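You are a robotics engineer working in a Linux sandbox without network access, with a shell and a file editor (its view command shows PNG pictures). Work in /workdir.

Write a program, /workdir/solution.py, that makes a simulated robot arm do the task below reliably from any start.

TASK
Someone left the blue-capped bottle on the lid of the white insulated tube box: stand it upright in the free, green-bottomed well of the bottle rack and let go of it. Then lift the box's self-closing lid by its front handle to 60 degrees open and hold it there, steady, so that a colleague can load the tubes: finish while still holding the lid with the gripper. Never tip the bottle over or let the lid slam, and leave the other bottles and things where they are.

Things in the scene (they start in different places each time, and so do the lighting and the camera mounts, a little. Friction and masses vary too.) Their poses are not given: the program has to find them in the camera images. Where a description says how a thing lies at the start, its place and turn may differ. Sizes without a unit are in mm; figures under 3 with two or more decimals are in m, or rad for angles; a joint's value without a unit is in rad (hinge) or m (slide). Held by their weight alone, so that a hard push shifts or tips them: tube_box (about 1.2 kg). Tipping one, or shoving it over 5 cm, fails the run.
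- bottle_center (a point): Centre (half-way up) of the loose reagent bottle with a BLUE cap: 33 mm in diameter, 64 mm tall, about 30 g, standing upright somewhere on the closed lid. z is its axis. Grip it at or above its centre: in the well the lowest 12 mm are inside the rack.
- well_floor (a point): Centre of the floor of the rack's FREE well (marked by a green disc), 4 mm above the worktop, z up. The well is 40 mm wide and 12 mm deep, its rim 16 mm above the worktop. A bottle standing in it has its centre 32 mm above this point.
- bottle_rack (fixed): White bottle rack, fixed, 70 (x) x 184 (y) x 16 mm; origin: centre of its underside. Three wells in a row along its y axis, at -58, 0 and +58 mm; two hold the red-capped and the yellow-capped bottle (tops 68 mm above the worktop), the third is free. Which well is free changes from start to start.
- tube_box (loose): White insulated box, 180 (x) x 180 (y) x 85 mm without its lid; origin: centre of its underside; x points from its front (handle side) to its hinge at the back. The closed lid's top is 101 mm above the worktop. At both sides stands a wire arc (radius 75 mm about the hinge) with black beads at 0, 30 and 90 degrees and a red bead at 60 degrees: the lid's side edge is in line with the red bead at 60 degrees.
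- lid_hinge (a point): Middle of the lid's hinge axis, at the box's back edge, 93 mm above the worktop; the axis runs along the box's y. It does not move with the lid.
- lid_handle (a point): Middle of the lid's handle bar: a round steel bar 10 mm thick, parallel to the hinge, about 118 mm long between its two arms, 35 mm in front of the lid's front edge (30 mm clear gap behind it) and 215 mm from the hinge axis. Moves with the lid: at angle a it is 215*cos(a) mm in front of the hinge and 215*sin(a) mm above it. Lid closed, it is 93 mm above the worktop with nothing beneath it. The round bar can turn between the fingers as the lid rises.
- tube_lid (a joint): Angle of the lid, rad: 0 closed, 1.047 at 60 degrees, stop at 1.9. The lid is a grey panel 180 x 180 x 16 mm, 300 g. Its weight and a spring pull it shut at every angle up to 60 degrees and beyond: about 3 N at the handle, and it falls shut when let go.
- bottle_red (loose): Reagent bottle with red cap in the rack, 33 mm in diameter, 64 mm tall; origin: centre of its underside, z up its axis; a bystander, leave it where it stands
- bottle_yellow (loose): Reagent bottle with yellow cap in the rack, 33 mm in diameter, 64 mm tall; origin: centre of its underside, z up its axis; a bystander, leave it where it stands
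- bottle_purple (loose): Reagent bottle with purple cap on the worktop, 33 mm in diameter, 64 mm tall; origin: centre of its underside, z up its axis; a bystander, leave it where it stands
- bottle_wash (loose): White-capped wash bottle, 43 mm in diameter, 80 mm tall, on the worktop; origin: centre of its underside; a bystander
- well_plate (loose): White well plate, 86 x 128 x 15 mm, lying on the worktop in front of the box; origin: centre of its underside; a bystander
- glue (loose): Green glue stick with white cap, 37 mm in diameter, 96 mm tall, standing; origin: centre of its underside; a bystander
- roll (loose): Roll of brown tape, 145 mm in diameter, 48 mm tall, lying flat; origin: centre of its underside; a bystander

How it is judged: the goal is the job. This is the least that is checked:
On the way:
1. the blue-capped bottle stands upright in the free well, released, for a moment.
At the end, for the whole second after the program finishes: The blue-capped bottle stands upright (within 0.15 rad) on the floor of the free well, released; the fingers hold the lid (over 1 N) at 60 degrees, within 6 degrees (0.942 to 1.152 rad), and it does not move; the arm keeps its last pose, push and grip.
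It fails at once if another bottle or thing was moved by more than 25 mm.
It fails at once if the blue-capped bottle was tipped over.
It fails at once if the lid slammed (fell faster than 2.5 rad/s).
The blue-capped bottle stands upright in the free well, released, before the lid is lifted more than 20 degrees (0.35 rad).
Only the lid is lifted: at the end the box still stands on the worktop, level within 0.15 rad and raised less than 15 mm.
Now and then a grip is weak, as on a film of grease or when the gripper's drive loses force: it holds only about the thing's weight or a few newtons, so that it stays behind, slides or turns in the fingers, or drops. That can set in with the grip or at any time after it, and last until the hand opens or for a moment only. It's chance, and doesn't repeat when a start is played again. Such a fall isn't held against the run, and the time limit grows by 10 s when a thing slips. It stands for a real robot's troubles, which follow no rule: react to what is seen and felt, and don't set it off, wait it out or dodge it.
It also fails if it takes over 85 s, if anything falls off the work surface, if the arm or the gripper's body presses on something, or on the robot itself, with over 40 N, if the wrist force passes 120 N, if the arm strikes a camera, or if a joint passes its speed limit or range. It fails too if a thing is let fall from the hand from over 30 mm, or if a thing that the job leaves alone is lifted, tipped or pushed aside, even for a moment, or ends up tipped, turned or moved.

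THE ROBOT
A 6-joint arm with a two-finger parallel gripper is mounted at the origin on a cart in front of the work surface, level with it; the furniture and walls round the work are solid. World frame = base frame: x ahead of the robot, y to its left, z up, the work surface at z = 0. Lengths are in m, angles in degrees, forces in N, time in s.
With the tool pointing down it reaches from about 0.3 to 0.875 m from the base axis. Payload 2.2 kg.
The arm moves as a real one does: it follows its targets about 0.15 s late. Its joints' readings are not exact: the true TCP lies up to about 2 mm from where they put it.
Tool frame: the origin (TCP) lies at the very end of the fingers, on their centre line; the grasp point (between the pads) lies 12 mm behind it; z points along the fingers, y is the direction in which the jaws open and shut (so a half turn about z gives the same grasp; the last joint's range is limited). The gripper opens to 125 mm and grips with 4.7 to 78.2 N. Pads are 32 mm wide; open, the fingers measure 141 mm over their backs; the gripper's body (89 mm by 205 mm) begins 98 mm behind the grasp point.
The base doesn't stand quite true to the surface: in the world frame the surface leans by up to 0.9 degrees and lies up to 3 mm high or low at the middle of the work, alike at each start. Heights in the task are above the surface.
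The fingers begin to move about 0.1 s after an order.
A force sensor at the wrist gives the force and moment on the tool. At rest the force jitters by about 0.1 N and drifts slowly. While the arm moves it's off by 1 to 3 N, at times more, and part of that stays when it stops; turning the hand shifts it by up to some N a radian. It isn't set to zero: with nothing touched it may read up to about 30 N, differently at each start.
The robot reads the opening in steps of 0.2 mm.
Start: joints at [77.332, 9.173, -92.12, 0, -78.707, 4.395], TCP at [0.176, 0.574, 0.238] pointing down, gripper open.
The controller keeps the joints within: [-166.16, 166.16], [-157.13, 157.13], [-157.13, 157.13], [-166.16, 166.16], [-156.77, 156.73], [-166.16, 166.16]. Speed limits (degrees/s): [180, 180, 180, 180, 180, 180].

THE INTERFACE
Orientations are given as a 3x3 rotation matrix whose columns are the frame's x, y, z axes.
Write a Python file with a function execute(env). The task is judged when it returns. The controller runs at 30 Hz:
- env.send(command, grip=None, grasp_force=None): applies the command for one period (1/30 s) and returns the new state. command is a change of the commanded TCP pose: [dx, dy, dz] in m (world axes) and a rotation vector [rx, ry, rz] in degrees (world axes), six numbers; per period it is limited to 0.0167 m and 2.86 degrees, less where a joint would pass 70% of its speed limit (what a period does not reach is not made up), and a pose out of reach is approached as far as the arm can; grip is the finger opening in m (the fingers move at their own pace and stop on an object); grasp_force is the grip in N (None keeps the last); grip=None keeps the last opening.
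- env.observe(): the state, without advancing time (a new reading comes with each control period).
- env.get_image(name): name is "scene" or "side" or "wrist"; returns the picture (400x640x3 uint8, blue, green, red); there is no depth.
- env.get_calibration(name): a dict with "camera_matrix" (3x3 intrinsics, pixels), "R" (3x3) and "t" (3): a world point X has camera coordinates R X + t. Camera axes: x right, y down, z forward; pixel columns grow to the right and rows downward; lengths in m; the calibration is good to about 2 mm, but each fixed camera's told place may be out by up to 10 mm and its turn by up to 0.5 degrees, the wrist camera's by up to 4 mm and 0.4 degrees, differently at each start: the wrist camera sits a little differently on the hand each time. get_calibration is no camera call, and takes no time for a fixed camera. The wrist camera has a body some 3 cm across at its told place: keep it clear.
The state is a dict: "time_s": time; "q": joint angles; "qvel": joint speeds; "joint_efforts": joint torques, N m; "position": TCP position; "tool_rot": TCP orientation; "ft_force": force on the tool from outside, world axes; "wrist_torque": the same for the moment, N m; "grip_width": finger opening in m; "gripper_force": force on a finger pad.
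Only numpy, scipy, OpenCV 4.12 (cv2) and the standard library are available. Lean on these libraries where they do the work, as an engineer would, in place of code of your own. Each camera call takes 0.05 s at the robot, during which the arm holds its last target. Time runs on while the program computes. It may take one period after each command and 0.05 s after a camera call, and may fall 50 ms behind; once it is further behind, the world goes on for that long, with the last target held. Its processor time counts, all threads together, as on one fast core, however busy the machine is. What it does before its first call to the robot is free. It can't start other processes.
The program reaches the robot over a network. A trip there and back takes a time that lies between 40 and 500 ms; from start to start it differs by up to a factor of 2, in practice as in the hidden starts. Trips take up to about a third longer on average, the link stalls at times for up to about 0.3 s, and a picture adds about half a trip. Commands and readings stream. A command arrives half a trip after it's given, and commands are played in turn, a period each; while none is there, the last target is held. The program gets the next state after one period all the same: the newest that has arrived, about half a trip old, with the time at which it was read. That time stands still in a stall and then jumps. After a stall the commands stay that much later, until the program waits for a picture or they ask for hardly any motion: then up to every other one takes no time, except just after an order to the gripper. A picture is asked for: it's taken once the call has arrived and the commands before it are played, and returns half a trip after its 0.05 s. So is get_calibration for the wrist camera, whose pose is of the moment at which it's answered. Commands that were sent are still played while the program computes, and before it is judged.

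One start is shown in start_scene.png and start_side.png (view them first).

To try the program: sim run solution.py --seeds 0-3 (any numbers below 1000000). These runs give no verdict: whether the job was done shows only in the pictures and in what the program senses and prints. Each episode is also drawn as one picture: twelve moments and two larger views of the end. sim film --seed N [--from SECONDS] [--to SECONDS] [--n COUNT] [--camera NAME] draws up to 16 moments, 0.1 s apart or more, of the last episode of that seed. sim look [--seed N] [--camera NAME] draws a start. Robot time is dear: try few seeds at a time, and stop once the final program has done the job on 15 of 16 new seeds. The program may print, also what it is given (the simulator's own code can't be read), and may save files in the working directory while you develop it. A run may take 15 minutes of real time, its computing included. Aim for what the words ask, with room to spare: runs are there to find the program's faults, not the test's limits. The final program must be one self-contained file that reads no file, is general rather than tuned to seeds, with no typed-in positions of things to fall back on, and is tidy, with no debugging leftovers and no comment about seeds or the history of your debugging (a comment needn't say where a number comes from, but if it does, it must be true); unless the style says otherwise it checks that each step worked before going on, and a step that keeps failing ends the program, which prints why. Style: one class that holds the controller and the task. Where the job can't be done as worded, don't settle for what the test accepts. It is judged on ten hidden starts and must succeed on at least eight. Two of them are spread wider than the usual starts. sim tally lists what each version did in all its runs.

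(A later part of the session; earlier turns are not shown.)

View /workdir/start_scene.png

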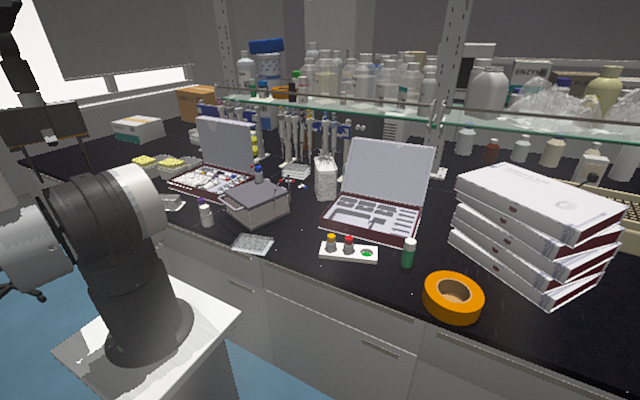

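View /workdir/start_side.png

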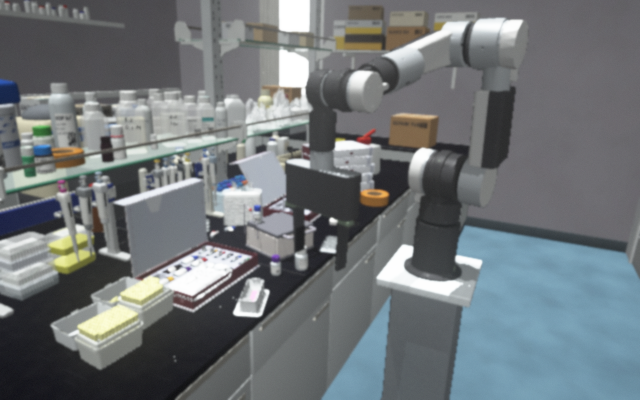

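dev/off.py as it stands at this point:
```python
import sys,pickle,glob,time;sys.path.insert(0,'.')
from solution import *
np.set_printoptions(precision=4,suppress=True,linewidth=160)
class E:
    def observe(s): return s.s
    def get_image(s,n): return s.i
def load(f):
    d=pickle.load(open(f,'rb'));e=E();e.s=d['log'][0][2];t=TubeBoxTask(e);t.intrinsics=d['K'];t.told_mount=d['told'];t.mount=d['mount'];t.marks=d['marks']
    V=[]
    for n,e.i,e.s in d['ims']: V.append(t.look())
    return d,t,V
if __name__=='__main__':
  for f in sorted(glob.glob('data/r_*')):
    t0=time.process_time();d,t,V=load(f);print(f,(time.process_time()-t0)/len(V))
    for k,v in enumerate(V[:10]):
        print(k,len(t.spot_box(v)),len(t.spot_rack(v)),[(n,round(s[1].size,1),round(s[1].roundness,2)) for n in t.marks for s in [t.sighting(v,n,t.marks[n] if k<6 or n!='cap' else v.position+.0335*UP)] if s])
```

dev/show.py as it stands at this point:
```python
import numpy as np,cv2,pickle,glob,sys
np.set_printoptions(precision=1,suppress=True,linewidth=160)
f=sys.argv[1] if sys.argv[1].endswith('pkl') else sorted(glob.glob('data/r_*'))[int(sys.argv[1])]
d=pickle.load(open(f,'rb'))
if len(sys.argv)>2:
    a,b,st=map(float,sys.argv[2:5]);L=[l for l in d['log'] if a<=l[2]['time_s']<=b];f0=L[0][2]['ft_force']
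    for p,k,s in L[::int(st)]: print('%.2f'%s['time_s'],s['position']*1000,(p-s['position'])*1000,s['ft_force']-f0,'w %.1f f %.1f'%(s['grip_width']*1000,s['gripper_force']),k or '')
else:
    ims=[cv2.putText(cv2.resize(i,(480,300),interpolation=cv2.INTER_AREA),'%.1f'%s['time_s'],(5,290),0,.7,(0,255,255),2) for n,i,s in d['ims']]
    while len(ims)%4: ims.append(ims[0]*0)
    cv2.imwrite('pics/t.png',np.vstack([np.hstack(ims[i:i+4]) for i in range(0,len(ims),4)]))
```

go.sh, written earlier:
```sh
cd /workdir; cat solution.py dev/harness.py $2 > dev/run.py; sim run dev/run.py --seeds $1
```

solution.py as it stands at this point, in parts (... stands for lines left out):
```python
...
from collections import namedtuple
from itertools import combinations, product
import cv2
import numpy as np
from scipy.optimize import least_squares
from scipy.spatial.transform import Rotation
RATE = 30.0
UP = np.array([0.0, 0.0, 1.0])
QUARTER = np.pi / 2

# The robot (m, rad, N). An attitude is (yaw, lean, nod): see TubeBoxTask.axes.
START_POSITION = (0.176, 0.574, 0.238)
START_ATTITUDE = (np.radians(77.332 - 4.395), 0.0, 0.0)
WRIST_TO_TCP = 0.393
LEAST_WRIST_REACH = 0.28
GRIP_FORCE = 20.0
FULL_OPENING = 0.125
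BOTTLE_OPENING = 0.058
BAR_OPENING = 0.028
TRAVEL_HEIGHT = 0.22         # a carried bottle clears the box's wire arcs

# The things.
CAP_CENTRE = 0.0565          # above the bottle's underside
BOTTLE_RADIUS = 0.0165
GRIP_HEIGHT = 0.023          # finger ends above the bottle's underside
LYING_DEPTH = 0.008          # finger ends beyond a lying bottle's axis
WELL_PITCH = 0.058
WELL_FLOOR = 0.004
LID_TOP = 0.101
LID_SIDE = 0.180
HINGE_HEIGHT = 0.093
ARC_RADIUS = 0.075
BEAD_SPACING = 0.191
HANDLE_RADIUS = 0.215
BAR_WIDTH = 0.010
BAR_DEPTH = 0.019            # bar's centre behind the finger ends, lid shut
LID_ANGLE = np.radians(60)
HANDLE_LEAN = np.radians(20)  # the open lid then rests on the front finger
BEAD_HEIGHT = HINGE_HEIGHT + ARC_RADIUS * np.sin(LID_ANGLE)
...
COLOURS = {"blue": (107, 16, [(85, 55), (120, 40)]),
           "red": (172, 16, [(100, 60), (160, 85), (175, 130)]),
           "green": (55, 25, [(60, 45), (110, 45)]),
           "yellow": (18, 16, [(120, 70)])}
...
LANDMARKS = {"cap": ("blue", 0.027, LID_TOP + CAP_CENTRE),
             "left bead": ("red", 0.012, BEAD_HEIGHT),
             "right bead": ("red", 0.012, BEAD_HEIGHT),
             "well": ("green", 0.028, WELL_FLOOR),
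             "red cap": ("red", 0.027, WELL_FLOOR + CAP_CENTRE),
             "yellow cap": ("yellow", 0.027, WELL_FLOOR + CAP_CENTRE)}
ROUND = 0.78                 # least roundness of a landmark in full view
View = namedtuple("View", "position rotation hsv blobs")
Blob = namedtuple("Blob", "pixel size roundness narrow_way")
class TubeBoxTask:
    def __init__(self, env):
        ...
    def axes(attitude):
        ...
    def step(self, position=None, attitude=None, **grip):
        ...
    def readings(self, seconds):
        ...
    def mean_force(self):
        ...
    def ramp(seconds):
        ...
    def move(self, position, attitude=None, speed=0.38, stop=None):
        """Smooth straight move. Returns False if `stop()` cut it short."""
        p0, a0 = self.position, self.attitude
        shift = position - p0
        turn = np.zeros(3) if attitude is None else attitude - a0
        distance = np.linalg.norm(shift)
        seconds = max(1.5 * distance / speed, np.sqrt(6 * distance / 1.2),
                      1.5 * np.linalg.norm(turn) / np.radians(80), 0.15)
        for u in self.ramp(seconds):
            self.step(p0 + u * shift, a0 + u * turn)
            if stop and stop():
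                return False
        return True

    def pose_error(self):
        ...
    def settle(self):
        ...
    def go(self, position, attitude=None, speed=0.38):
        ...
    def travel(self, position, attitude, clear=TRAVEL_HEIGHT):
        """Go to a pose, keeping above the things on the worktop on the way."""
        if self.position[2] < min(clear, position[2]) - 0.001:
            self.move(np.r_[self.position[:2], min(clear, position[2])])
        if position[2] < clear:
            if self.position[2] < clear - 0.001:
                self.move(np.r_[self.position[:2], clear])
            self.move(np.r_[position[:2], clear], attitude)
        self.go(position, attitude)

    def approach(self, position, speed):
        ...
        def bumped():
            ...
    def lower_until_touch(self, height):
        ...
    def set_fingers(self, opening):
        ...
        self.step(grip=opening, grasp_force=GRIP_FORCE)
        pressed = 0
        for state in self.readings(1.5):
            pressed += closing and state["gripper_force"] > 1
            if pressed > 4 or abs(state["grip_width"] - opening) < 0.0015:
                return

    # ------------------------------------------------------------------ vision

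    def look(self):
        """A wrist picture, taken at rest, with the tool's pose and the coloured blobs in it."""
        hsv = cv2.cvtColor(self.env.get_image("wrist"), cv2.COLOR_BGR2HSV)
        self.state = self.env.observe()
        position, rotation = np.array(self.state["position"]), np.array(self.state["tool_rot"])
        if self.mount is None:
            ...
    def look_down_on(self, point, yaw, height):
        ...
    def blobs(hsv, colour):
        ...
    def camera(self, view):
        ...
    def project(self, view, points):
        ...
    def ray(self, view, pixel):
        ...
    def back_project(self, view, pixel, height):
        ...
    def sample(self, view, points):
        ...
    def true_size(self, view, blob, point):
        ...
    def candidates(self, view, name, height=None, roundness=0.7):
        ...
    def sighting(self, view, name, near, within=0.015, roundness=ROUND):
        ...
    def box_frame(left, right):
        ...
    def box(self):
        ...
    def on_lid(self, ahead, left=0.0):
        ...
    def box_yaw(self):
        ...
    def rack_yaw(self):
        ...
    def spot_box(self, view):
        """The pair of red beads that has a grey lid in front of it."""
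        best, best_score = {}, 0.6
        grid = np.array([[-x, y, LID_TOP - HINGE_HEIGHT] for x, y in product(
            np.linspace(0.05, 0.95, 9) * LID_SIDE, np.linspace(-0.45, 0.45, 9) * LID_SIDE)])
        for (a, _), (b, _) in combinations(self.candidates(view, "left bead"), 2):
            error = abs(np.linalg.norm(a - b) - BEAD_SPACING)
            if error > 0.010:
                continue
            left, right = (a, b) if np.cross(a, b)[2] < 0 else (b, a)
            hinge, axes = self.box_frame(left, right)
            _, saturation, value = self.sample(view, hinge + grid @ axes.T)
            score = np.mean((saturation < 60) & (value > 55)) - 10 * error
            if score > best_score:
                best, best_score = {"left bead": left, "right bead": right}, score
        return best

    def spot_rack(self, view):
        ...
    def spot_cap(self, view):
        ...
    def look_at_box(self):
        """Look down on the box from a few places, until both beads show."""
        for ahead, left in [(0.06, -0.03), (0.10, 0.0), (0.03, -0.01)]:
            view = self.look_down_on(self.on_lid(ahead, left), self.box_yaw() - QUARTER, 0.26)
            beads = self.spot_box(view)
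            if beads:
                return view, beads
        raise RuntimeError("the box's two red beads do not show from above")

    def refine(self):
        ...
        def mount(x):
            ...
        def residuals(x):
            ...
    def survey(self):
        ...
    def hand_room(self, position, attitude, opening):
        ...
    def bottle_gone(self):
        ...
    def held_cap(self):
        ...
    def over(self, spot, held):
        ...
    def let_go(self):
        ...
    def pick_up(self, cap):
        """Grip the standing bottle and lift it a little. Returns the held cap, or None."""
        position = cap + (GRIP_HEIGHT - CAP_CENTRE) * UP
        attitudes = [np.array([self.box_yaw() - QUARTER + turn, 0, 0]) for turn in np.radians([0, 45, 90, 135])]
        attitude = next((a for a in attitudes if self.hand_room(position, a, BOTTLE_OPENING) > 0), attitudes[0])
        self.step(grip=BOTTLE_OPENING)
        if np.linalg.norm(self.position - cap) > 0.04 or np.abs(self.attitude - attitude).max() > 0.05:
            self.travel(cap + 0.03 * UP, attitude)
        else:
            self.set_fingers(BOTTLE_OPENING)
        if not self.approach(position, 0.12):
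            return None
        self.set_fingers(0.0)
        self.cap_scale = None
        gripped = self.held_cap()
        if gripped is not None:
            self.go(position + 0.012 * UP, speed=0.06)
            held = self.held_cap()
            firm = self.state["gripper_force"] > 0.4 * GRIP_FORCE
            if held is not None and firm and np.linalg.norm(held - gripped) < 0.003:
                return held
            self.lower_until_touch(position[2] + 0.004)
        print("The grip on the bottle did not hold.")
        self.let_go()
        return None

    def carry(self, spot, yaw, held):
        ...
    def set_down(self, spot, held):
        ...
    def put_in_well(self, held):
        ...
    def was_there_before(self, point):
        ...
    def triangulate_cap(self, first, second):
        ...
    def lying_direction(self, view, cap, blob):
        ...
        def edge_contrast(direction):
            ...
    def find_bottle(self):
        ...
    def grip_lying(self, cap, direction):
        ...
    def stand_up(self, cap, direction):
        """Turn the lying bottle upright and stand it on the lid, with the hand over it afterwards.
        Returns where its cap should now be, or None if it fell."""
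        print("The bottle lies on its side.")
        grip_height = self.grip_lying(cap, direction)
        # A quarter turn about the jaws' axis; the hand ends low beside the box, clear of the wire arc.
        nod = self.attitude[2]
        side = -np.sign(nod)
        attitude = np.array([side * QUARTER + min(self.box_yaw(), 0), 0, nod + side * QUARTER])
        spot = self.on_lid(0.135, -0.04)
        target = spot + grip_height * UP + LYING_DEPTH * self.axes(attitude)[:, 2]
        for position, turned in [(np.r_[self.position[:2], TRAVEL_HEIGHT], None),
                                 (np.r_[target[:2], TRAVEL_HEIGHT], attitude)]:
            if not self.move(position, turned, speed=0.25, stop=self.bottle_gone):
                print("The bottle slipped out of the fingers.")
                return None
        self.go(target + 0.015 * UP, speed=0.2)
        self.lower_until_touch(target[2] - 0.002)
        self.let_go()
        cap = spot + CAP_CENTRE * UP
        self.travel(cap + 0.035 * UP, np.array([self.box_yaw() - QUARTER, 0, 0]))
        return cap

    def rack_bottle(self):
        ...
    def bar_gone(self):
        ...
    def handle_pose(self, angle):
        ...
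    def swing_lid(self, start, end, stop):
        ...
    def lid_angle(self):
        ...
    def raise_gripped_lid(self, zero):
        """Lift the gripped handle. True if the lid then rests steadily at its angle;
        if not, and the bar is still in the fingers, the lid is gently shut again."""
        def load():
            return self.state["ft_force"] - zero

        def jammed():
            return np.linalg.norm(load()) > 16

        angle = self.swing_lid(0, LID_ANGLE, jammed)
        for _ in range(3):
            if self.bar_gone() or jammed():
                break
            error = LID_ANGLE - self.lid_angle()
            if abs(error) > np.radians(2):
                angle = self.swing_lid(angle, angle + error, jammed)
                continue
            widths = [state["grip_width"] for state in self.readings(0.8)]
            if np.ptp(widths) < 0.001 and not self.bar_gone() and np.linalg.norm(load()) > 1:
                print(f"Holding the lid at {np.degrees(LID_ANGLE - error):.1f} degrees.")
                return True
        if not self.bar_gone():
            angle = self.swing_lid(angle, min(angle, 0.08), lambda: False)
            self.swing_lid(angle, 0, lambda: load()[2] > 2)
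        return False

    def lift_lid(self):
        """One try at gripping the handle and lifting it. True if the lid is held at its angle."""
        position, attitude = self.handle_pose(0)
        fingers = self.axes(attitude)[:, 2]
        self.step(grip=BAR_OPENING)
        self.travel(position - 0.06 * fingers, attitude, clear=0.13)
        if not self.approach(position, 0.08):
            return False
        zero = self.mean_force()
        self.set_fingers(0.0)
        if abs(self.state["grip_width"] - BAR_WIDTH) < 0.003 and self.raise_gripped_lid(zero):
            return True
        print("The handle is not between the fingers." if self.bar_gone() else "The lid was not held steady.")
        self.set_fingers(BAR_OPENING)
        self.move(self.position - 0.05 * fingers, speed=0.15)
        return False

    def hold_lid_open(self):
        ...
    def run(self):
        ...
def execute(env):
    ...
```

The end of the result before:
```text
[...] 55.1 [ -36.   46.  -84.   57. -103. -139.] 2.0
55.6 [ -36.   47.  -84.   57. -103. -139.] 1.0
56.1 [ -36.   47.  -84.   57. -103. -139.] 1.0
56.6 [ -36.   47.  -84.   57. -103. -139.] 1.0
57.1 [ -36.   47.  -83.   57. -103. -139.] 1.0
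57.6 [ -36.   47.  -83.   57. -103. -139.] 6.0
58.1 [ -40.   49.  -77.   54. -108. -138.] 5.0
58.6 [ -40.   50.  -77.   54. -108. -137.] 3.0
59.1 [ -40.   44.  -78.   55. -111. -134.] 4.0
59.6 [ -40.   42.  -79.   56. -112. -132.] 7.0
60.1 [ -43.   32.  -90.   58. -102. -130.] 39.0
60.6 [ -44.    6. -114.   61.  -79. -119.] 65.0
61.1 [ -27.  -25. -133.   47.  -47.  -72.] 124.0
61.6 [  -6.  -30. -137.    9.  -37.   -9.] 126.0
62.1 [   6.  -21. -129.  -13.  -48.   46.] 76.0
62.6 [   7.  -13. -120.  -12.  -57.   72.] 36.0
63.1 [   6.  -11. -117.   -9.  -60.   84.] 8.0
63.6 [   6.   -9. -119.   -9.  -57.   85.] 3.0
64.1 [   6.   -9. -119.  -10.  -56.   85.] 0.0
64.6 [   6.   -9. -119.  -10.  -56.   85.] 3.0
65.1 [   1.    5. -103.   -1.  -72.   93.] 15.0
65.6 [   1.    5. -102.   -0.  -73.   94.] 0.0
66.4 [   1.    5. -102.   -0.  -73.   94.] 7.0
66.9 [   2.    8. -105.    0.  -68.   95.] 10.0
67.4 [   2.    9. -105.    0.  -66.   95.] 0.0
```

```bash
cd /workdir; python3 - <<'E'
s=open('solution.py').read()
def rep(a,b):
    global s
    assert a in s,a
    s=s.replace(a,b)
rep('''        attitude = np.array([side * QUARTER + min(self.box_yaw(), 0), 0, nod + side * QUARTER])
        spot = self.on_lid(0.135, -0.04)
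''','''        attitude = np.array([side * max(side * self.box_yaw(), 0) - QUARTER, 0, nod + side * QUARTER])
        spot = self.on_lid(0.135, side * 0.04)
''')
rep('''        seconds = max(1.5 * distance / speed, np.sqrt(6 * distance / 1.2),
                      1.5 * np.linalg.norm(turn) / np.radians(80), 0.15)
''','''        seconds = max(1.5 * distance / speed, np.sqrt(6 * distance / ACCELERATION),
                      1.5 * np.linalg.norm(turn / TURN_RATES), 0.15)
''')
rep("GRIP_FORCE = 20.0","ACCELERATION = 1.2\nTURN_RATES = np.radians([80, 55, 55])\nGRIP_FORCE = 20.0")
rep("0.4 * GRIP_FORCE","GRIP_FORCE / 2")
open('solution.py','w').write(s)
E
sed 's/>.079/>9/' dev/hookB.py > dev/hookD.py; sh dev/go.sh 6,13 dev/hookD.py
```

```text
seed 6: ran (73.22 s, 0.06 s of it while the program computed)
  peaks (forces smoothed over 0.04 s; joint_speed as a share of its limit): {'wrist_N': 9.87, 'joint_speed': 0.68}
  printed:
      [17.3] held_cap [-0.0004  0.0008 -0.0335]
      [18.3] held_cap [-0.0005  0.0008 -0.0335]
    The bottle slipped out of the fingers.
      [22.9] triangulate_cap [0.6572 0.0659 0.1256]
      [24.5] find_bottle (array([0.6562, 0.0662, 0.1256]), array([0.9217, 0.388 , 0.    ]))
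    The bottle lies on its side.
      [33.0] lower_until_touch -3.9
      [41.8] lower_until_touch -1.2
      [49.9] held_cap [-0.0003  0.0009 -0.0335]
      [50.9] held_cap [-0.0003  0.0009 -0.0335]
      [55.4] held_cap [-0.0003  0.0009 -0.0335]
      [58.8] lower_until_touch 2.5
      [59.0] held_cap [-0.0002  0.0009 -0.0335]
    The bottle stands in the well.
    Holding the lid at 59.3 degrees.
      bead shift [ 2.0472 -1.8212 -0.    ] width 0.009455999999999999 19.999976456165314
    data/r_218229007.pkl t=71.8 mount [-1.2711 -0.7282  1.4762] yaws -3 3
seed 13: ran (70.45 s, 0.08 s of it while the program computed)
  peaks (forces smoothed over 0.04 s; joint_speed as a share of its limit): {'wrist_N': 11.17, 'joint_speed': 0.63}
  printed:
      [16.3] held_cap [-0.0003  0.0003 -0.0335]
      [17.3] held_cap [-0.0004  0.0003 -0.0335]
    The bottle slipped out of the fingers.
      [21.8] triangulate_cap [0.6433 0.154  0.1243]
      [23.4] find_bottle (array([0.6424, 0.1552, 0.1177]), array([0.9505, 0.3106, 0.    ]))
    The bottle lies on its side.
      [32.0] lower_until_touch -4.0
      [40.6] lower_until_touch -1.4
      [48.4] held_cap [-0.0006 -0.0001 -0.0335]
      [49.4] held_cap [-0.001  -0.     -0.0335]
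      [53.4] held_cap [-0.001  -0.0001 -0.0335]
      [56.7] lower_until_touch 1.5
      [57.0] held_cap [-0.0008 -0.0001 -0.0335]
    The bottle stands in the well.
    Holding the lid at 59.2 degrees.
      bead shift [ 2.7682 -1.2468  0.    ] width 0.009455999999999999 19.999505281448364
    data/r_218229140.pkl t=69.0 mount [-0.5938 -2.4505  0.7517] yaws 2 1
seed 6 drawn, picture: /workdir/pics/film_25_6.png
seed 13 drawn, picture: /workdir/pics/film_25_13.png
2 run
```

```bash
cd /workdir; sim film --seed 13 --from 31 --to 48 --n 12 --camera side; python3 - <<'E'
import pickle,numpy as np
np.set_printoptions(precision=0,suppress=True)
for f in ['data/r_218229007.pkl','data/r_218229140.pkl']:
  d=pickle.load(open(f,'rb'))
  for p,k,s in d['log'][::6]:
    if abs(s['qvel']).max()>95 or abs(s['q'][2])>140: print('%.1f'%s['time_s'],s['q'],s['qvel'])
E
cat solution.py | sed -n '395,520p'
```

View /workdir/pics/part_5_13.png

```text
picture: /workdir/pics/part_5_13.png
36.1 [  16.   -6. -113.  -14.  -58.   43.] [ 28. -24. -38. -57.  25. 107.]
36.3 [  22.   -9. -120.  -27.  -55.   66.] [ 33.  -4. -25. -70.  -1. 122.]
36.5 [  29.   -7. -123.  -40.  -58.   90.] [ 31.  20.  -5. -56. -28. 110.]
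34.9 [  25.   -3. -110.  -13.  -62.   49.] [ 27. -24. -37. -52.  23.  99.]
35.1 [  31.   -6. -116.  -25.  -60.   71.] [ 33.  -5. -24. -62.  -1. 113.]
35.3 [  37.   -5. -119.  -36.  -62.   92.] [ 31.  17.  -6. -52. -25. 104.]
60.6 [  22.  -29. -140.   -8.  -50.  113.] [ 9. -0. -2. -6.  4. 12.]
60.8 [  22.  -29. -140.   -9.  -50.  114.] [-0.  1. -0. -1.  1.  1.]
61.0 [  22.  -29. -140.   -9.  -50.  114.] [-0.  0. -0. -0.  0.  0.]
61.2 [  22.  -29. -140.   -9.  -50.  114.] [ 0.  1. -0. -0.  2. -0.]
61.4 [  22.  -28. -141.   -9.  -49.  114.] [ 0.  7. -1. -1.  7.  0.]
61.6 [  22.  -26. -141.   -9.  -47.  114.] [-2. 11. -1. -1. 12.  1.]
61.8 [  22.  -24. -141.   -9.  -44.  115.] [-2. 12. -1. -1. 13.  1.]
62.0 [  21.  -22. -141.   -9.  -42.  115.] [-1. 10. -0. -1. 10.  1.]
62.2 [  21.  -20. -141.  -10.  -40.  115.] [-1.  5.  0. -1.  5.  1.]
62.4 [  21.  -20. -141.  -10.  -40.  115.] [-0.  0. -0.  0.  1. -0.]
62.5 [  21.  -20. -141.  -10.  -40.  115.] [ 0.  0.  0. -0.  0. -0.]
62.8 [  21.  -20. -141.  -10.  -40.  115.] [ 0.  0. -0. -0. -0. -0.]
63.0 [  21.  -20. -141.  -10.  -40.  115.] [-0.  0. -0.  0.  1. -0.]
63.2 [  21.  -20. -141.  -10.  -40.  115.] [-0.  0. -0. -0. -0.  0.]
63.4 [  21.  -20. -141.  -10.  -40.  115.] [-0. -0. -0.  0.  0. -0.]
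63.6 [  21.  -20. -141.  -10.  -40.  115.] [ 0. -2.  0. -0. -3. -1.]
63.8 [  21.  -20. -141.  -10.  -41.  115.] [ 0. -3.  2.  1. -5. -1.]
64.0 [  21.  -21. -140.   -9.  -42.  114.] [-0. -4.  3.  1. -7. -2.]
            centre, camera_axes = mount(x)
            in_tool = np.einsum("ni,nij->nj", points[indices] - positions, rotations)
            q = (in_tool - centre) @ camera_axes @ self.intrinsics.T
            return np.r_[(q[:, :2] / q[:, 2:] - pixels).ravel() / 0.5, x[:3] / 0.0025, x[3:6] / 0.004,
                         (points[:, 2] - heights) / 0.005, (points - start).ravel() / 0.05]

        fit = least_squares(residuals, np.r_[np.zeros(6), start.ravel()], loss="soft_l1",
                            x_scale=0.001, ftol=1e-4, max_nfev=20)
        self.mount = mount(fit.x)
        self.marks = dict(zip(names, fit.x[6:].reshape(-1, 3)))

    def survey(self):
        """Sweep the space in reach for box and rack, then measure both from close by."""
        for bearing, reach in [(0, 0.58), (-36, 0.52), (-18, 0.46), (12, 0.58), (-55, 0.52)]:
            bearing = np.radians(bearing)
            self.go(np.array([reach * np.cos(bearing), reach * np.sin(bearing), 0.33]),
                    np.radians([0, 0, 10]), speed=0.45)
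            self.views.append(self.look())
            self.marks = self.spot_box(self.views[-1]) | self.spot_rack(self.views[-1]) | self.marks
            if "left bead" in self.marks and "well" in self.marks:
                break
        else:
            raise RuntimeError("the tube box and the rack's free well were not both found")
        for turn in (0, -QUARTER):
            self.views.append(self.look_down_on(self.marks["well"], self.rack_yaw() + turn, 0.15))
            self.marks |= self.spot_rack(self.views[-1])
        view, beads = self.look_at_box()
        self.views.append(view)
        self.marks |= beads
        for view in self.views:
            self.marks |= self.spot_cap(view)
        if "cap" not in self.marks:
            raise RuntimeError("the blue-capped bottle was not found on the lid")
        self.refine()
        self.go(self.marks["cap"] + 0.035 * UP)
        self.views.append(self.look())
        self.refine()

    def hand_room(self, position, attitude, opening):
        """How far the open hand stays above box and rack; -inf if the arm would fold too tightly."""
        tool = self.axes(attitude)
        if np.linalg.norm((position - WRIST_TO_TCP * tool[:, 2])[:2]) < LEAST_WRIST_REACH:
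            return -np.inf
        finger = opening / 2 + 0.008
        outline = [*product(np.linspace(-0.016, 0.016, 5), (-finger, finger), np.linspace(-0.11, 0, 12)),
                   *product(np.linspace(-0.045, 0.045, 7), np.linspace(-0.103, 0.103, 15), [-0.11])]
        points = position + np.array(outline) @ tool.T
        hinge, axes = self.box()
        x, y, _ = ((points - hinge) @ axes).T
        tops = np.full(len(points), -np.inf)
        tops[(x > -HANDLE_RADIUS - 0.008) & (x < 0.01) & (abs(y) < LID_SIDE / 2 + 0.004)] = LID_TOP
        arcs = (x > -ARC_RADIUS - 0.008) & (x < 0.01) & (abs(abs(y) - BEAD_SPACING / 2) < 0.004)
        tops[arcs] = HINGE_HEIGHT + ARC_RADIUS
        for name in ("red cap", "yellow cap"):
            tops[np.linalg.norm((points - self.marks[name])[:, :2], axis=1) < 0.021] = self.marks[name][2] + 0.008
        return np.min(points[:, 2] - tops)

    # ------------------------------------------------------------------ the bottle

    def bottle_gone(self):
        return self.state["grip_width"] < 0.018

    def held_cap(self):
        """The held cap's centre in the tool frame, or None; its size tells how far it has slid."""
        view = self.look()
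        usual = view.position + (CAP_CENTRE - GRIP_HEIGHT) * UP
        found = self.sighting(view, "cap", usual, within=0.025, roundness=0.7)
        if found is None or self.bottle_gone():
            return None
        point, blob = found
        if self.cap_scale is None:
            self.cap_scale = blob.size * self.project(view, point)[1]
        centre, ray = self.ray(view, blob.pixel)
        by_size = centre + ray * self.cap_scale / blob.size
        if abs(by_size[2] - point[2]) > 0.006:
            point = by_size
        return (point - view.position) @ view.rotation

    def over(self, spot, held):
        """Where the TCP is when the held bottle stands on a spot."""
        return spot + CAP_CENTRE * UP - self.axes(self.attitude) @ held

    def let_go(self):
        """Open the fingers and draw them back."""
        self.set_fingers(BOTTLE_OPENING)
        self.go(self.position - 0.07 * self.axes(self.attitude)[:, 2], speed=0.2)

    def pick_up(self, cap):
        """Grip the standing bottle and lift it a little. Returns the held cap, or None."""
        position = cap + (GRIP_HEIGHT - CAP_CENTRE) * UP
        attitudes = [np.array([self.box_yaw() - QUARTER + turn, 0, 0]) for turn in np.radians([0, 45, 90, 135])]
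        attitude = next((a for a in attitudes if self.hand_room(position, a, BOTTLE_OPENING) > 0), attitudes[0])
        self.step(grip=BOTTLE_OPENING)
        if np.linalg.norm(self.position - cap) > 0.04 or np.abs(self.attitude - attitude).max() > 0.05:
            self.travel(cap + 0.03 * UP, attitude)
        else:
            self.set_fingers(BOTTLE_OPENING)
        if not self.approach(position, 0.12):
            return None
        self.set_fingers(0.0)
        self.cap_scale = None
        gripped = self.held_cap()
        if gripped is not None:
            self.go(position + 0.012 * UP, speed=0.06)
            held = self.held_cap()
            firm = self.state["gripper_force"] > GRIP_FORCE / 2
            if held is not None and firm and np.linalg.norm(held - gripped) < 0.003:
                return held
            self.lower_until_touch(position[2] + 0.004)
        print("The grip on the bottle did not hold.")
        self.let_go()
        return None

    def carry(self, spot, yaw, held):
        """Bring the bottle over a spot and look at it again. Returns the held cap, or None."""
        attitude = np.array([yaw, 0, 0])
        hover = spot + (CAP_CENTRE + 0.030) * UP - self.axes(attitude) @ held
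        height = TRAVEL_HEIGHT + max(held[2] + CAP_CENTRE - GRIP_HEIGHT, 0)
        for position, turned, speed in [(np.r_[self.position[:2], height], None, 0.2),
                                        (np.r_[hover[:2], height], attitude, 0.33),
                                        (hover, None, 0.25)]:
            if not self.move(position, turned, speed, stop=self.bottle_gone):
                return None
        self.go(hover)
        return self.held_cap()
```

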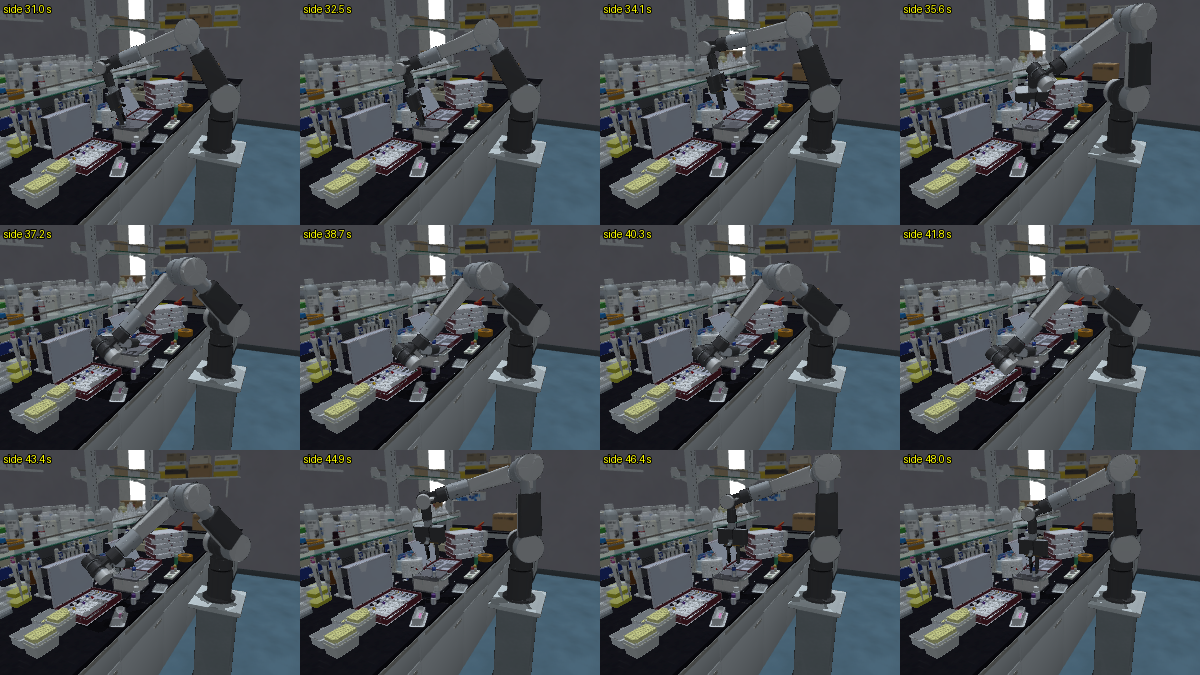

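```bash
cd /workdir; python3 - <<'E'
s=open('solution.py').read()
def rep(a,b):
    global s
    assert a in s,a
    s=s.replace(a,b)
rep("TURN_RATES = np.radians([80, 55, 55])","TURN_RATE = np.radians(80)")
rep("1.5 * np.linalg.norm(turn / TURN_RATES)","1.5 * np.abs(turn).sum() / TURN_RATE")
rep('''        if self.position[2] < min(clear, position[2]) - 0.001:
            self.move(np.r_[self.position[:2], min(clear, position[2])])
        if position[2] < clear:
            if self.position[2] < clear - 0.001:
                self.move(np.r_[self.position[:2], clear])
''','''        if self.position[2] < clear - 0.001:
            self.move(np.r_[self.position[:2], clear])
        if position[2] < clear:
''')
rep("clear=0.13)","clear=0.18)")
rep('''        self.go(hover)
        return self.held_cap()
''','''        self.go(hover)
        seen = self.held_cap()
        if seen is None:
            return None if self.bottle_gone() else held
        return np.r_[np.clip(seen[:2], -0.004, 0.004), seen[2]]    # more than that is tilt, not shift
''')
rep('''    # ------------------------------------------------------------------ vision
''','''    def grip_weak(self):
        return self.state["gripper_force"] < GRIP_FORCE / 2

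    # ------------------------------------------------------------------ vision
''')
rep('''            firm = self.state["gripper_force"] > GRIP_FORCE / 2
            if held is not None and firm and np''','''            if held is not None and not self.grip_weak() and np''')
rep('''        angle = self.swing_lid(0, LID_ANGLE, jammed)
        for _ in range(3):
            if self.bar_gone() or jammed():
''','''        def unsafe():
            hangs_by_friction = self.position[2] < self.handle_pose(LID_ANGLE / 2)[0][2]
            return jammed() or (hangs_by_friction and self.grip_weak())

        angle = self.swing_lid(0, LID_ANGLE, unsafe)
        for _ in range(3):
            if self.bar_gone() or unsafe():
''')
rep("angle = self.swing_lid(angle, angle + error, jammed)","angle = self.swing_lid(angle, angle + error, unsafe)")
open('solution.py','w').write(s)
open('dev/s2.py','w').write(s.replace("            if score > best_score:","            self.sc.append((round(score,2),round(float(np.linalg.norm(np.r_[left-self.marks['left bead'],right-self.marks['right bead']]))*1000)))\n            if score > best_score:"))
E
python3 - <<'E'
import sys;sys.path.insert(0,'dev')
import off,s2,glob
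off.TubeBoxTask=s2.TubeBoxTask
for f in sorted(glob.glob('data/r_*')):
    d,t,V=off.load(f);o=[]
    for k,v in enumerate(V[:6]):
        t.sc=[];t.spot_box(v)
        if t.sc:o.append((k,[(float(a),b) for a,b in t.sc]))
    print(f[7:-4],o)
E
```

```text
216889874 [(0, [(0.96, 2), (0.41, 270), (0.41, 270), (0.39, 270)]), (4, [(0.98, 2)])]
216931881 [(0, [(0.83, 3)]), (2, [(0.93, 0), (0.94, 0), (0.95, 2)]), (5, [(0.79, 48), (0.43, 144), (0.95, 10)])]
216955533 [(0, [(0.82, 2), (0.35, 235)]), (4, [(0.97, 1)]), (5, [(0.43, 140), (0.43, 140)])]
216957712 [(0, [(0.96, 1), (0.32, 241)]), (4, [(0.95, 1), (0.49, 140)])]
216958178 [(0, [(0.26, 275), (0.97, 2)]), (4, [(0.93, 2)]), (5, [(0.9, 2), (0.57, 90)])]
217434219 [(0, [(0.95, 1), (0.19, 280), (0.19, 280), (0.18, 280)]), (4, [(0.97, 1)]), (5, [(0.62, 95), (0.62, 95)])]
217435221 [(0, [(0.83, 6)]), (4, [(0.8, 47), (0.44, 142), (0.94, 5), (0.44, 142)])]
217439377 [(0, [(0.91, 2), (0.56, 194)]), (4, [(0.95, 2)]), (5, [(0.94, 2)])]
217590720 [(0, [(0.92, 1), (0.41, 177), (0.41, 177)]), (4, [(0.43, 155), (0.96, 1)]), (5, [(0.54, 133), (0.97, 1), (0.54, 133), (0.54, 133)])]
217591613 [(0, [(0.86, 2), (0.44, 229)]), (4, [(0.95, 1)]), (5, [(0.57, 101)])]
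217592266 [(0, [(0.92, 2), (0.4, 259)]), (4, [(0.98, 2)])]
217592674 [(0, [(0.91, 2), (0.56, 194)]), (4, [(0.94, 2)]), (5, [(0.94, 2)])]
217683742 [(0, [(0.96, 1), (0.38, 271)]), (4, [(0.96, 1)])]
217690301 [(0, [(0.96, 1), (0.3, 240)]), (4, [(0.96, 1), (0.49, 140)])]
217867499 [(0, [(0.96, 1), (0.3, 240)]), (4, [(0.96, 1), (0.49, 140)])]
217908188 [(0, [(0.96, 2), (0.26, 276)]), (4, [(0.93, 2)]), (5, [(0.9, 2), (0.57, 90)])]
218064448 [(0, [(0.96, 40), (0.26, 268)]), (4, [(0.93, 40)]), (5, [(0.9, 40), (0.57, 70)])]
218114419 [(0, [(0.87, 41), (0.48, 159)]), (4, [(0.96, 41)])]
218229007 [(0, [(0.96, 2), (0.26, 276)]), (4, [(0.93, 2)]), (5, [(0.9, 2), (0.57, 90)])]
218229140 [(0, [(0.88, 1), (0.4, 182), (0.4, 184), (0.48, 190), (0.48, 190)]), (4, [(0.96, 1)]), (5, [(0.93, 1)])]
```

```bash
cd /workdir; python3 dev/show.py data/r_218114419.pkl 29.5 36 3; python3 - <<'E'
import sys;sys.path.insert(0,'dev')
from off import *
d,t,V=load('data/r_218114419.pkl')
for v,i in zip(V,d['ims']): print(round(i[2]['time_s'],1),t.spot_box(v))
E
sim film --seed 12 --from 30.5 --to 36 --n 12 --camera wrist
```

View /workdir/pics/part_6_12.png

```text
29.52 [478.4  87.   83.4] [ 2.9  0.5 -7.8] [0. 0. 0.] w 28.0 f 0.0 
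29.62 [479.9  87.   79.2] [ 1.4  0.6 -3.5] [ 0.4 -0.2 -0.4] w 28.0 f 0.0 
29.72 [480.6  87.   76.8] [ 0.7  0.6 -1.2] [-0.2  0.1 -0.6] w 28.0 f 0.0 
29.82 [481.2  87.2  76.4] [ 0.1  0.4 -0.8] [ 0.1 -0.1 -0.1] w 28.0 f 0.0 
29.92 [481.4  87.3  76.4] [-0.1  0.3 -0.8] [-0.  -0.2 -0.3] w 28.0 f 0.0 
30.02 [481.5  87.3  76.4] [-0.1  0.3 -0.8] [ 0.2  0.2 -0.3] w 28.0 f 0.0 
30.07 [481.5  87.3  76.4] [-0.1  0.3 -0.7] [ 0.  -0.  -0.2] w 28.0 f 0.0 {'grip': 0.0, 'grasp_force': 20.0}
30.22 [481.4  87.3  76.3] [-0.1  0.3 -0.6] [-0.   0.  -0.2] w 28.0 f 0.0 
30.32 [481.4  87.2  76.2] [-0.   0.3 -0.5] [-0.1  0.1 -0.5] w 27.0 f 0.0 
30.42 [480.9  87.2  75.9] [ 0.4  0.4 -0.3] [-1.9 -0.2  0.7] w 9.5 f 20.0 
30.52 [480.9  87.2  75.9] [ 0.4  0.4 -0.2] [-1.6  0.4 -0.1] w 9.5 f 20.0 
30.61 [480.9  87.2  75.9] [ 0.4  0.4 -0. ] [-1.5  0.3 -0.1] w 9.5 f 20.0 
30.72 [480.9  87.2  75.8] [0.4 0.4 0.9] [-1.2  0.3 -0.2] w 9.5 f 20.0 
30.82 [480.9  87.2  75.9] [0.4 0.4 2.5] [-1.6  0.9 -0.2] w 9.5 f 20.0 
30.92 [481.   87.1  75.9] [0.4 0.4 4.8] [-1.5  1.2 -0.5] w 9.5 f 20.0 
31.02 [480.8  86.9  76.6] [0.6 0.7 7. ] [ 1.5  1.4 -3.8] w 9.5 f 20.0 
31.12 [480.6  86.7  78.5] [0.9 0.9 8.7] [ 2.1  0.9 -3.5] w 9.5 f 20.0 
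31.22 [480.7  86.7  81.6] [1.1 0.9 9.8] [ 2.   0.9 -3.7] w 9.5 f 20.0 {'grip': 0.02}
31.32 [480.7  86.7  85.1] [ 1.4  0.9 11. ] [ 1.4  0.6 -4. ] w 9.5 f 20.0 {'grip': 0.02}
31.42 [480.4  86.6  88.9] [ 2.2  1.  12.4] [-1.5 -0.2 -2. ] w 14.8 f 1.1 {'grip': 0.02}
31.52 [480.2  86.5  92.9] [ 3.1  1.1 14. ] [-2.1 -0.2 -3.2] w 19.3 f 1.3 {'grip': 0.02}
31.62 [480.8  86.6  98. ] [ 3.4  1.  15. ] [-2.6 -0.3 -2.7] w 19.9 f 1.7 {'grip': 0.02}
31.72 [482.1  86.9 103.9] [ 3.2  0.7 15.5] [-2.1 -0.4 -3.2] w 20.1 f 1.6 {'grip': 0.02}
31.82 [483.4  87.  110.1] [ 3.3  0.6 16. ] [-1.7 -0.7 -3. ] w 20.1 f 1.6 {'grip': 0.02}
31.92 [484.4  87.1 116.3] [ 3.9  0.6 16.7] [-2.4 -1.2 -2.9] w 20.1 f 1.6 {'grip': 0.02}
32.02 [485.8  87.1 122.9] [ 4.5  0.5 17.3] [-2.6 -0.3 -3.3] w 20.1 f 1.5 {'grip': 0.0}
32.12 [487.5  87.2 129.8] [ 5.1  0.4 17.7] [-2.   0.4 -2.3] w 20.1 f 1.5 
32.22 [489.   87.2 136.7] [ 6.1  0.5 18.2] [-4.4 -0.5 -2.2] w 18.9 f 2.0 
32.32 [492.   87.3 144.1] [ 6.1  0.3 18.2] [-1.5 -0.3 -2.6] w 8.9 f 19.6 
32.42 [494.1  87.4 151.5] [ 7.2  0.3 18.3] [-1.9  1.1 -3.7] w 8.9 f 19.6 
32.52 [496.3  87.3 158.5] [ 8.5  0.4 18.6] [-2.1 -0.1 -4.1] w 8.7 f 19.5 
32.58 [498.2  87.2 163.5] [10.4  0.5 20.9] [-2.8  1.  -3. ] w 8.7 f 19.3 
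32.58 [498.2  87.2 163.5] [14.4  0.6 28. ] [-2.8  1.  -3. ] w 8.7 f 19.3 
32.82 [506.6  87.6 179.8] [10.4  0.2 18.7] [-1.1 -0.2 -1.8] w 8.3 f 18.7 
32.92 [507.   87.6 180.9] [14.5  0.3 24.4] [ 0.7  0.5 -5.8] w 8.3 f 18.1 
33.02 [509.3  87.5 185.9] [16.9  0.3 25.7] [-1.2  1.1 -4. ] w 8.1 f 18.2 
33.12 [512.8  87.4 192.8] [18.3  0.5 25.1] [-2.3  0.7 -2.8] w 8.1 f 18.1 
33.22 [517.3  87.3 199.7] [18.7  0.6 24. ] [-2.4  0.  -2.6] w 7.9 f 17.8 
33.32 [522.1  87.3 206.5] [18.8  0.6 22.7] [-2.6  0.6 -2.7] w 7.7 f 17.5 
33.42 [526.8  87.4 212.8] [19.1  0.6 21.6] [-3.6  0.3 -2. ] w 7.5 f 17.1 
33.52 [531.7  87.4 218.9] [19.2  0.6 20.3] [-2.8  0.2 -3.2] w 7.3 f 16.8 
33.62 [536.6  87.5 224.7] [19.   0.6 18.9] [-2.9  0.1 -3.3] w 7.1 f 16.5 
33.72 [541.7  87.5 230.2] [18.7  0.6 17.4] [-2.9  0.9 -2.6] w 6.9 f 16.2 
33.82 [546.7  87.6 235.3] [18.1  0.5 15.9] [-1.8 -0.5 -2.2] w 6.7 f 15.6 
33.92 [551.5  87.6 240. ] [17.5  0.5 14.5] [-2.6 -0.3 -1.8] w 6.5 f 15.5 
34.02 [556.4  87.6 244.4] [16.5  0.5 12.9] [-2.6 -0.4 -2.6] w 6.3 f 15.1 
34.12 [560.9  87.6 248.3] [15.5  0.6 11.5] [-1.7  0.8 -2.3] w 6.3 f 15.0 
34.22 [565.4  87.7 252. ] [14.1  0.5 10. ] [-2.  -0.1 -1.8] w 5.9 f 13.9 
34.32 [569.5  87.7 255.5] [9.9 0.5 6.4] [-3.2 -0.4 -0.5] w 2.4 f 0.0 
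34.42 [575.8  88.  260.3] [3.7 0.1 1.6] [-0.8 -0.1  0.5] w 0.4 f 0.0 
34.52 [578.1  87.9 261.6] [1.4 0.2 0.3] [-0.3 -0.1 -0.1] w 0.4 f 0.0 
34.62 [579.7  87.8 262.5] [-0.2  0.4 -0.6] [ 0.4 -0.1  0. ] w 0.4 f 0.0 
34.72 [579.6  87.8 262.4] [-0.2  0.4 -0.5] [ 0.1 -0.2 -0.4] w 0.4 f 0.0 {'grip': 0.028, 'grasp_force': 20.0}
34.82 [579.5  87.8 262.4] [-0.   0.4 -0.5] [ 0.   0.1 -0.1] w 0.4 f 0.0 
34.92 [579.5  87.8 262.5] [-0.   0.4 -0.5] [ 0.1  0.1 -0.3] w 1.6 f 0.0 
35.02 [579.5  87.8 262.5] [-0.   0.4 -0.6] [-0.1  0.1 -0.1] w 20.7 f 0.0 
35.12 [579.5  87.8 262.5] [-0.   0.4 -0.6] [-0.   0.  -0.3] w 27.2 f 0.0 
35.22 [579.5  87.8 262.4] [-1.8  0.3  4.4] [ 0.  -0.1 -0.5] w 28.0 f 0.0 
35.32 [579.4  87.8 262.4] [-6.   0.4 16.1] [ 0.2 -0.3 -0.3] w 28.0 f 0.0 
35.42 [577.6  87.2 263.3] [-9.2  0.9 29.1] [ 0.7  0.  -1.5] w 28.0 f 0.0 
35.52 [574.6  86.3 271.7] [-10.4   1.8  32.3] [ 0.1  0.3 -1.1] w 28.0 f 0.0 
35.62 [571.3  86.7 286.2] [-9.   1.4 22.8] [ 0.1 -0.  -1. ] w 28.0 f 0.0 
35.72 [567.5  87.3 299.8] [-1.7  3.3  6.1] [-0.8 -0.7  0.9] w 28.0 f 0.0 
35.82 [564.8  87.8 308.2] [10.   9.1 -9.8] [-0.3 -0.5  0.9] w 28.0 f 0.0 
35.92 [564.3  89.4 309. ] [ 22.5  16.1 -20.8] [-2.  -1.1 -0.1] w 28.0 f 0.0 
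3.0 {'left bead': array([0.652 , 0.1849, 0.158 ]), 'right bead': array([ 0.6532, -0.0077,  0.158 ])}
5.0 {}
6.9 {}
9.4 {}
12.0 {'left bead': array([0.6517, 0.1847, 0.158 ]), 'right bead': array([ 0.653 , -0.0074,  0.158 ])}
13.4 {}
16.0 {}
17.0 {}
20.8 {}
24.5 {}
26.1 {}
37.1 {'left bead': array([0.6807, 0.1839, 0.158 ]), 'right bead': array([ 0.6823, -0.0082,  0.158 ])}
45.7 {}
46.7 {}
picture: /workdir/pics/part_6_12.png
```

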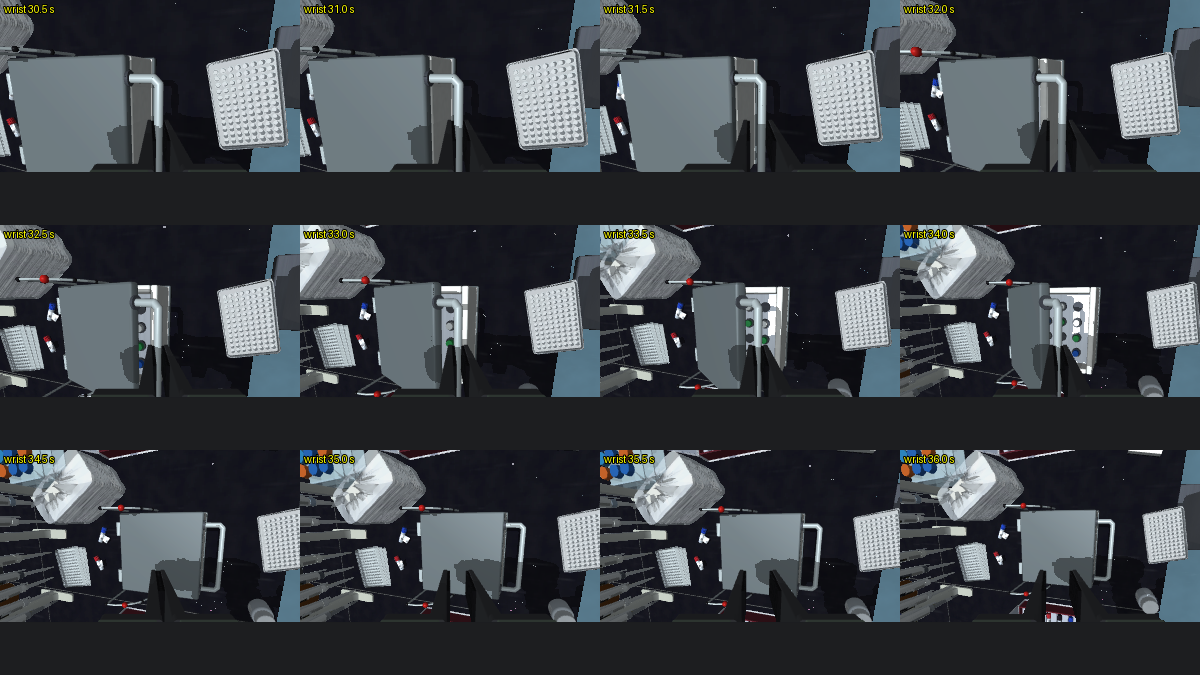

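```bash
cd /workdir; python3 - <<'E'
s=open('solution.py').read()
def rep(a,b):
    global s
    assert a in s,a
    s=s.replace(a,b)
rep('''        def load():
            return self.state["ft_force"] - zero

        def jammed():
            return np.linalg.norm(load()) > 16

        def unsafe():
            hangs_by_friction = self.position[2] < self.handle_pose(LID_ANGLE / 2)[0][2]
            return jammed() or (hangs_by_friction and self.grip_weak())
''','''        gripped_width = self.state["grip_width"]
        half_way = self.handle_pose(LID_ANGLE / 2)[0][2]

        def load():
            return self.state["ft_force"] - zero

        def unsafe():
            jammed = np.linalg.norm(load()) > 16
            at_finger_ends = self.state["grip_width"] < gripped_width - 0.0003
            hangs_by_friction = self.position[2] < half_way
            return jammed or at_finger_ends or (hangs_by_friction and self.grip_weak())
''')
rep("            if self.bar_gone() or unsafe():","            if unsafe():")
rep("if np.ptp(widths) < 0.001 and not self.bar_gone() and","if np.ptp(widths) < 0.001 and not unsafe() and")
rep("min(angle, 0.08)","min(angle, 0.12)")
rep('''        """Look down on the box from a few places, until both beads show."""
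        for ahead, left in [(0.06, -0.03), (0.10, 0.0), (0.03, -0.01)]:
            view = self.look_down_on(self.on_lid(ahead, left), self.box_yaw() - QUARTER, 0.26)
            beads = self.spot_box(view)
            if beads:
                return view, beads
''','''        """Look down on the box, from new places until a view bears out the one before it."""
        for ahead, left in [(0.06, -0.03), (0.12, 0.0), (0.03, -0.01), (0.10, -0.04)]:
            view = self.look_down_on(self.on_lid(ahead, left), self.box_yaw() - QUARTER, 0.26)
            shifts = []
            for name, point in self.spot_box(view).items():
                point = self.back_project(view, self.project(view, point)[0], self.marks[name][2])
                shifts.append(np.linalg.norm(point - self.marks[name]))
                self.marks[name] = point
            if shifts and max(shifts) < 0.015:
                return view
''')
rep('''        view, beads = self.look_at_box()
        self.views.append(view)
        self.marks |= beads
''','''        self.views.append(self.look_at_box())
''')
rep('''            view, beads = self.look_at_box()
            for name, point in beads.items():
                self.marks[name] = self.back_project(view, self.project(view, point)[0], self.marks[name][2])
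''','''            self.look_at_box()
''')
rep("best, best_score = {}, 0.6","best, best_score = {}, 0.68")
open('solution.py','w').write(s)
E
sed -i 's/<=25/<=18/;s/<25/<18/;s/grip=.02 /grip=.016 /' dev/hookC.py; sed 's/<=18/<=25/;s/<18/<25/;s/grip=.016 /grip=.02 /' dev/hookC.py > dev/hookE.py; sh dev/go.sh 12 dev/hookE.py;  python3 - <<'E'
import sys;sys.path.insert(0,'dev')
from off import *
f=sorted(glob.glob('data/r_*'))[-1];d,t,V=load(f);print(f)
for v,i in zip(V,d['ims']): print(round(i[2]['time_s'],1),t.spot_box(v))
E
python3 dev/show.py -1 31 38 6
```

```text
seed 12: ran (50.93 s, 0.05 s of it while the program computed)
  peaks (forces smoothed over 0.04 s; joint_speed as a share of its limit): {'wrist_N': 28.52, 'joint_speed': 0.49}
  printed:
      [16.0] held_cap [-0.0001  0.0001 -0.0335]
      [17.0] held_cap [-0.0001  0.0001 -0.0335]
      [20.8] held_cap [-0.      0.0001 -0.0335]
      [24.3] lower_until_touch 1.0
      [24.5] held_cap [ 0.0001  0.0001 -0.0335]
    The bottle stands in the well.
    The lid was not held steady.
    Holding the lid at 59.3 degrees.
      bead shift [ 2.8936 -0.5935  0.    ] width 0.009455999999999999 19.999763667583466
    data/r_218412267.pkl t=49.5 mount [-2.3772 -0.1942  1.7543] yaws 0 -10
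seed 12 drawn, picture: /workdir/pics/film_26_12.png
1 run
data/r_218412267.pkl
3.0 {'left bead': array([0.652 , 0.1849, 0.158 ]), 'right bead': array([ 0.6532, -0.0077,  0.158 ])}
5.0 {}
6.9 {}
9.4 {}
12.0 {'left bead': array([0.6517, 0.1847, 0.158 ]), 'right bead': array([ 0.653 , -0.0074,  0.158 ])}
13.4 {}
16.0 {}
17.0 {}
20.8 {}
24.5 {}
26.1 {}
38.5 {}
39.8 {'left bead': array([0.6605, 0.1848, 0.158 ]), 'right bead': array([ 0.6615, -0.0078,  0.158 ])}
48.5 {}
49.5 {}
31.02 [481.4  87.2  76.2] [-0.   0.3 -0.5] [0. 0. 0.] w 27.0 f 0.0 
31.22 [481.   87.2  75.9] [ 0.4  0.4 -0.2] [-1.5  0.2  0.4] w 9.5 f 20.0 
31.42 [480.9  87.2  75.9] [0.4 0.4 0.9] [-1.2  0.1  0.3] w 9.5 f 20.0 
31.62 [481.   87.1  75.9] [0.4 0.4 4.8] [-1.4  1.  -0.2] w 9.5 f 20.0 
31.82 [480.6  86.7  78.6] [0.9 0.9 8.7] [ 2.4  0.2 -3.2] w 9.5 f 20.0 
32.02 [480.7  86.7  85.1] [ 1.4  0.9 11.1] [ 1.3 -0.2 -4. ] w 9.5 f 20.0 {'grip': 0.02}
32.22 [480.2  86.5  92.9] [2.3 1.1 6.6] [-2.2 -0.7 -2.8] w 19.3 f 1.3 {'grip': 0.02}
32.42 [482.4  87.1  99.7] [ 0.   0.5 -0.2] [-1.8  0.  -2.2] w 20.1 f 1.4 {'grip': 0.02}
32.58 [482.4  87.2  99.8] [ 0.   0.4 -0.3] [-1.3 -0.  -2.9] w 20.1 f 1.1 {'grip': 0.02}
32.82 [482.4  87.2  99.9] [ 0.   0.4 -0.4] [-1.2 -0.2 -2.8] w 20.1 f 1.1 
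33.02 [481.1  86.8  99.2] [1.3 0.8 0.3] [-5.  -0.  -2.7] w 14.0 f 2.0 
33.22 [482.2  87.1 100.1] [ 0.2  0.5 -0.5] [-0.3  0.  -2.9] w 9.3 f 20.0 
33.42 [482.2  87.1 100.1] [-0.1  0.5 -3.5] [-0.7  0.2 -2.5] w 9.3 f 20.0 
33.62 [482.2  87.1  99.9] [ -0.5   0.4 -10.3] [-2.2 -0.4 -2.8] w 9.3 f 20.0 
33.82 [483.3  87.5  95.9] [ -1.9   0.1 -14. ] [-0.8 -0.5 -2.1] w 9.3 f 20.0 
34.02 [483.3  87.5  88.7] [ -1.9   0.1 -11.6] [-5.7  0.3  7.6] w 9.3 f 20.0 
34.22 [487.1  88.   85.9] [-5.7 -0.4 -8.9] [-9.1 -1.3 23.7] w 9.3 f 20.0 
34.42 [488.5  88.4  85.2] [-7.2 -0.8 -8.2] [-10.6  -1.7  26.9] w 9.3 f 20.0 
34.62 [488.7  88.4  85.2] [-7.3 -0.8 -8.2] [-10.4  -1.9  27.1] w 9.3 f 20.0 
34.82 [488.7  88.4  85.2] [-7.3 -0.8 -8.2] [-10.6  -1.7  27.1] w 9.3 f 20.0 
35.02 [488.7  88.4  85.2] [-7.4 -0.8 -8.2] [-10.5  -1.6  27.2] w 9.3 f 20.0 
35.22 [488.7  88.4  85.2] [-7.3 -0.8 -8.1] [-10.5  -1.8  26.9] w 9.3 f 20.0 
35.42 [483.6  87.4  78.8] [-2.3  0.2 -1.8] [ 0.2 -0.1  0.2] w 27.2 f 0.0 
35.62 [483.   87.3  78.5] [-7.1  0.3 13.5] [1.9 0.2 0.3] w 28.0 f 0.9 
35.82 [476.1  86.1  86. ] [-9.2  1.4 30.7] [-0.5 -1.6 -3. ] w 28.0 f 1.2 
36.02 [467.8  86.5 109.5] [-3.5  1.  17. ] [-0.1  0.   0.1] w 28.0 f 0.0 
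36.22 [463.8  86.8 124. ] [ 0.4  0.7 31.2] [0.8 0.2 0.4] w 28.0 f 0.0 
36.42 [462.9  86.5 145.5] [ 1.3  1.  49.6] [ 0.   0.6 -1.3] w 28.0 f 0.0 
36.62 [464.2  86.9 184.3] [ 0.   0.6 35.1] [ 0.8 -0.6 -0.6] w 28.0 f 0.0 
36.82 [465.2  87.3 214.9] [12.2  3.7  8.5] [0.9 0.8 2.3] w 28.0 f 0.0 
37.02 [470.9  90.4 221.8] [46.6 11.2 11.9] [-2.5  0.1 -0.2] w 28.0 f 0.0 
37.22 [504.   99.4 231.1] [62.7 15.5 15.2] [-0.5  0.2  0. ] w 28.0 f 0.0 
37.42 [552.2 111.9 242.4] [54.5 13.7 14.3] [ 0.2 -0.4  0.1] w 28.0 f 0.0 
37.62 [596.7 123.3 250.9] [23.1  5.8  9.1] [ 0.1  0.7 -0.9] w 28.0 f 0.0 
37.82 [618.2 128.7 253.8] [1.6 0.4 6.2] [ 1.1 -0.2 -0.3] w 28.0 f 0.0
```

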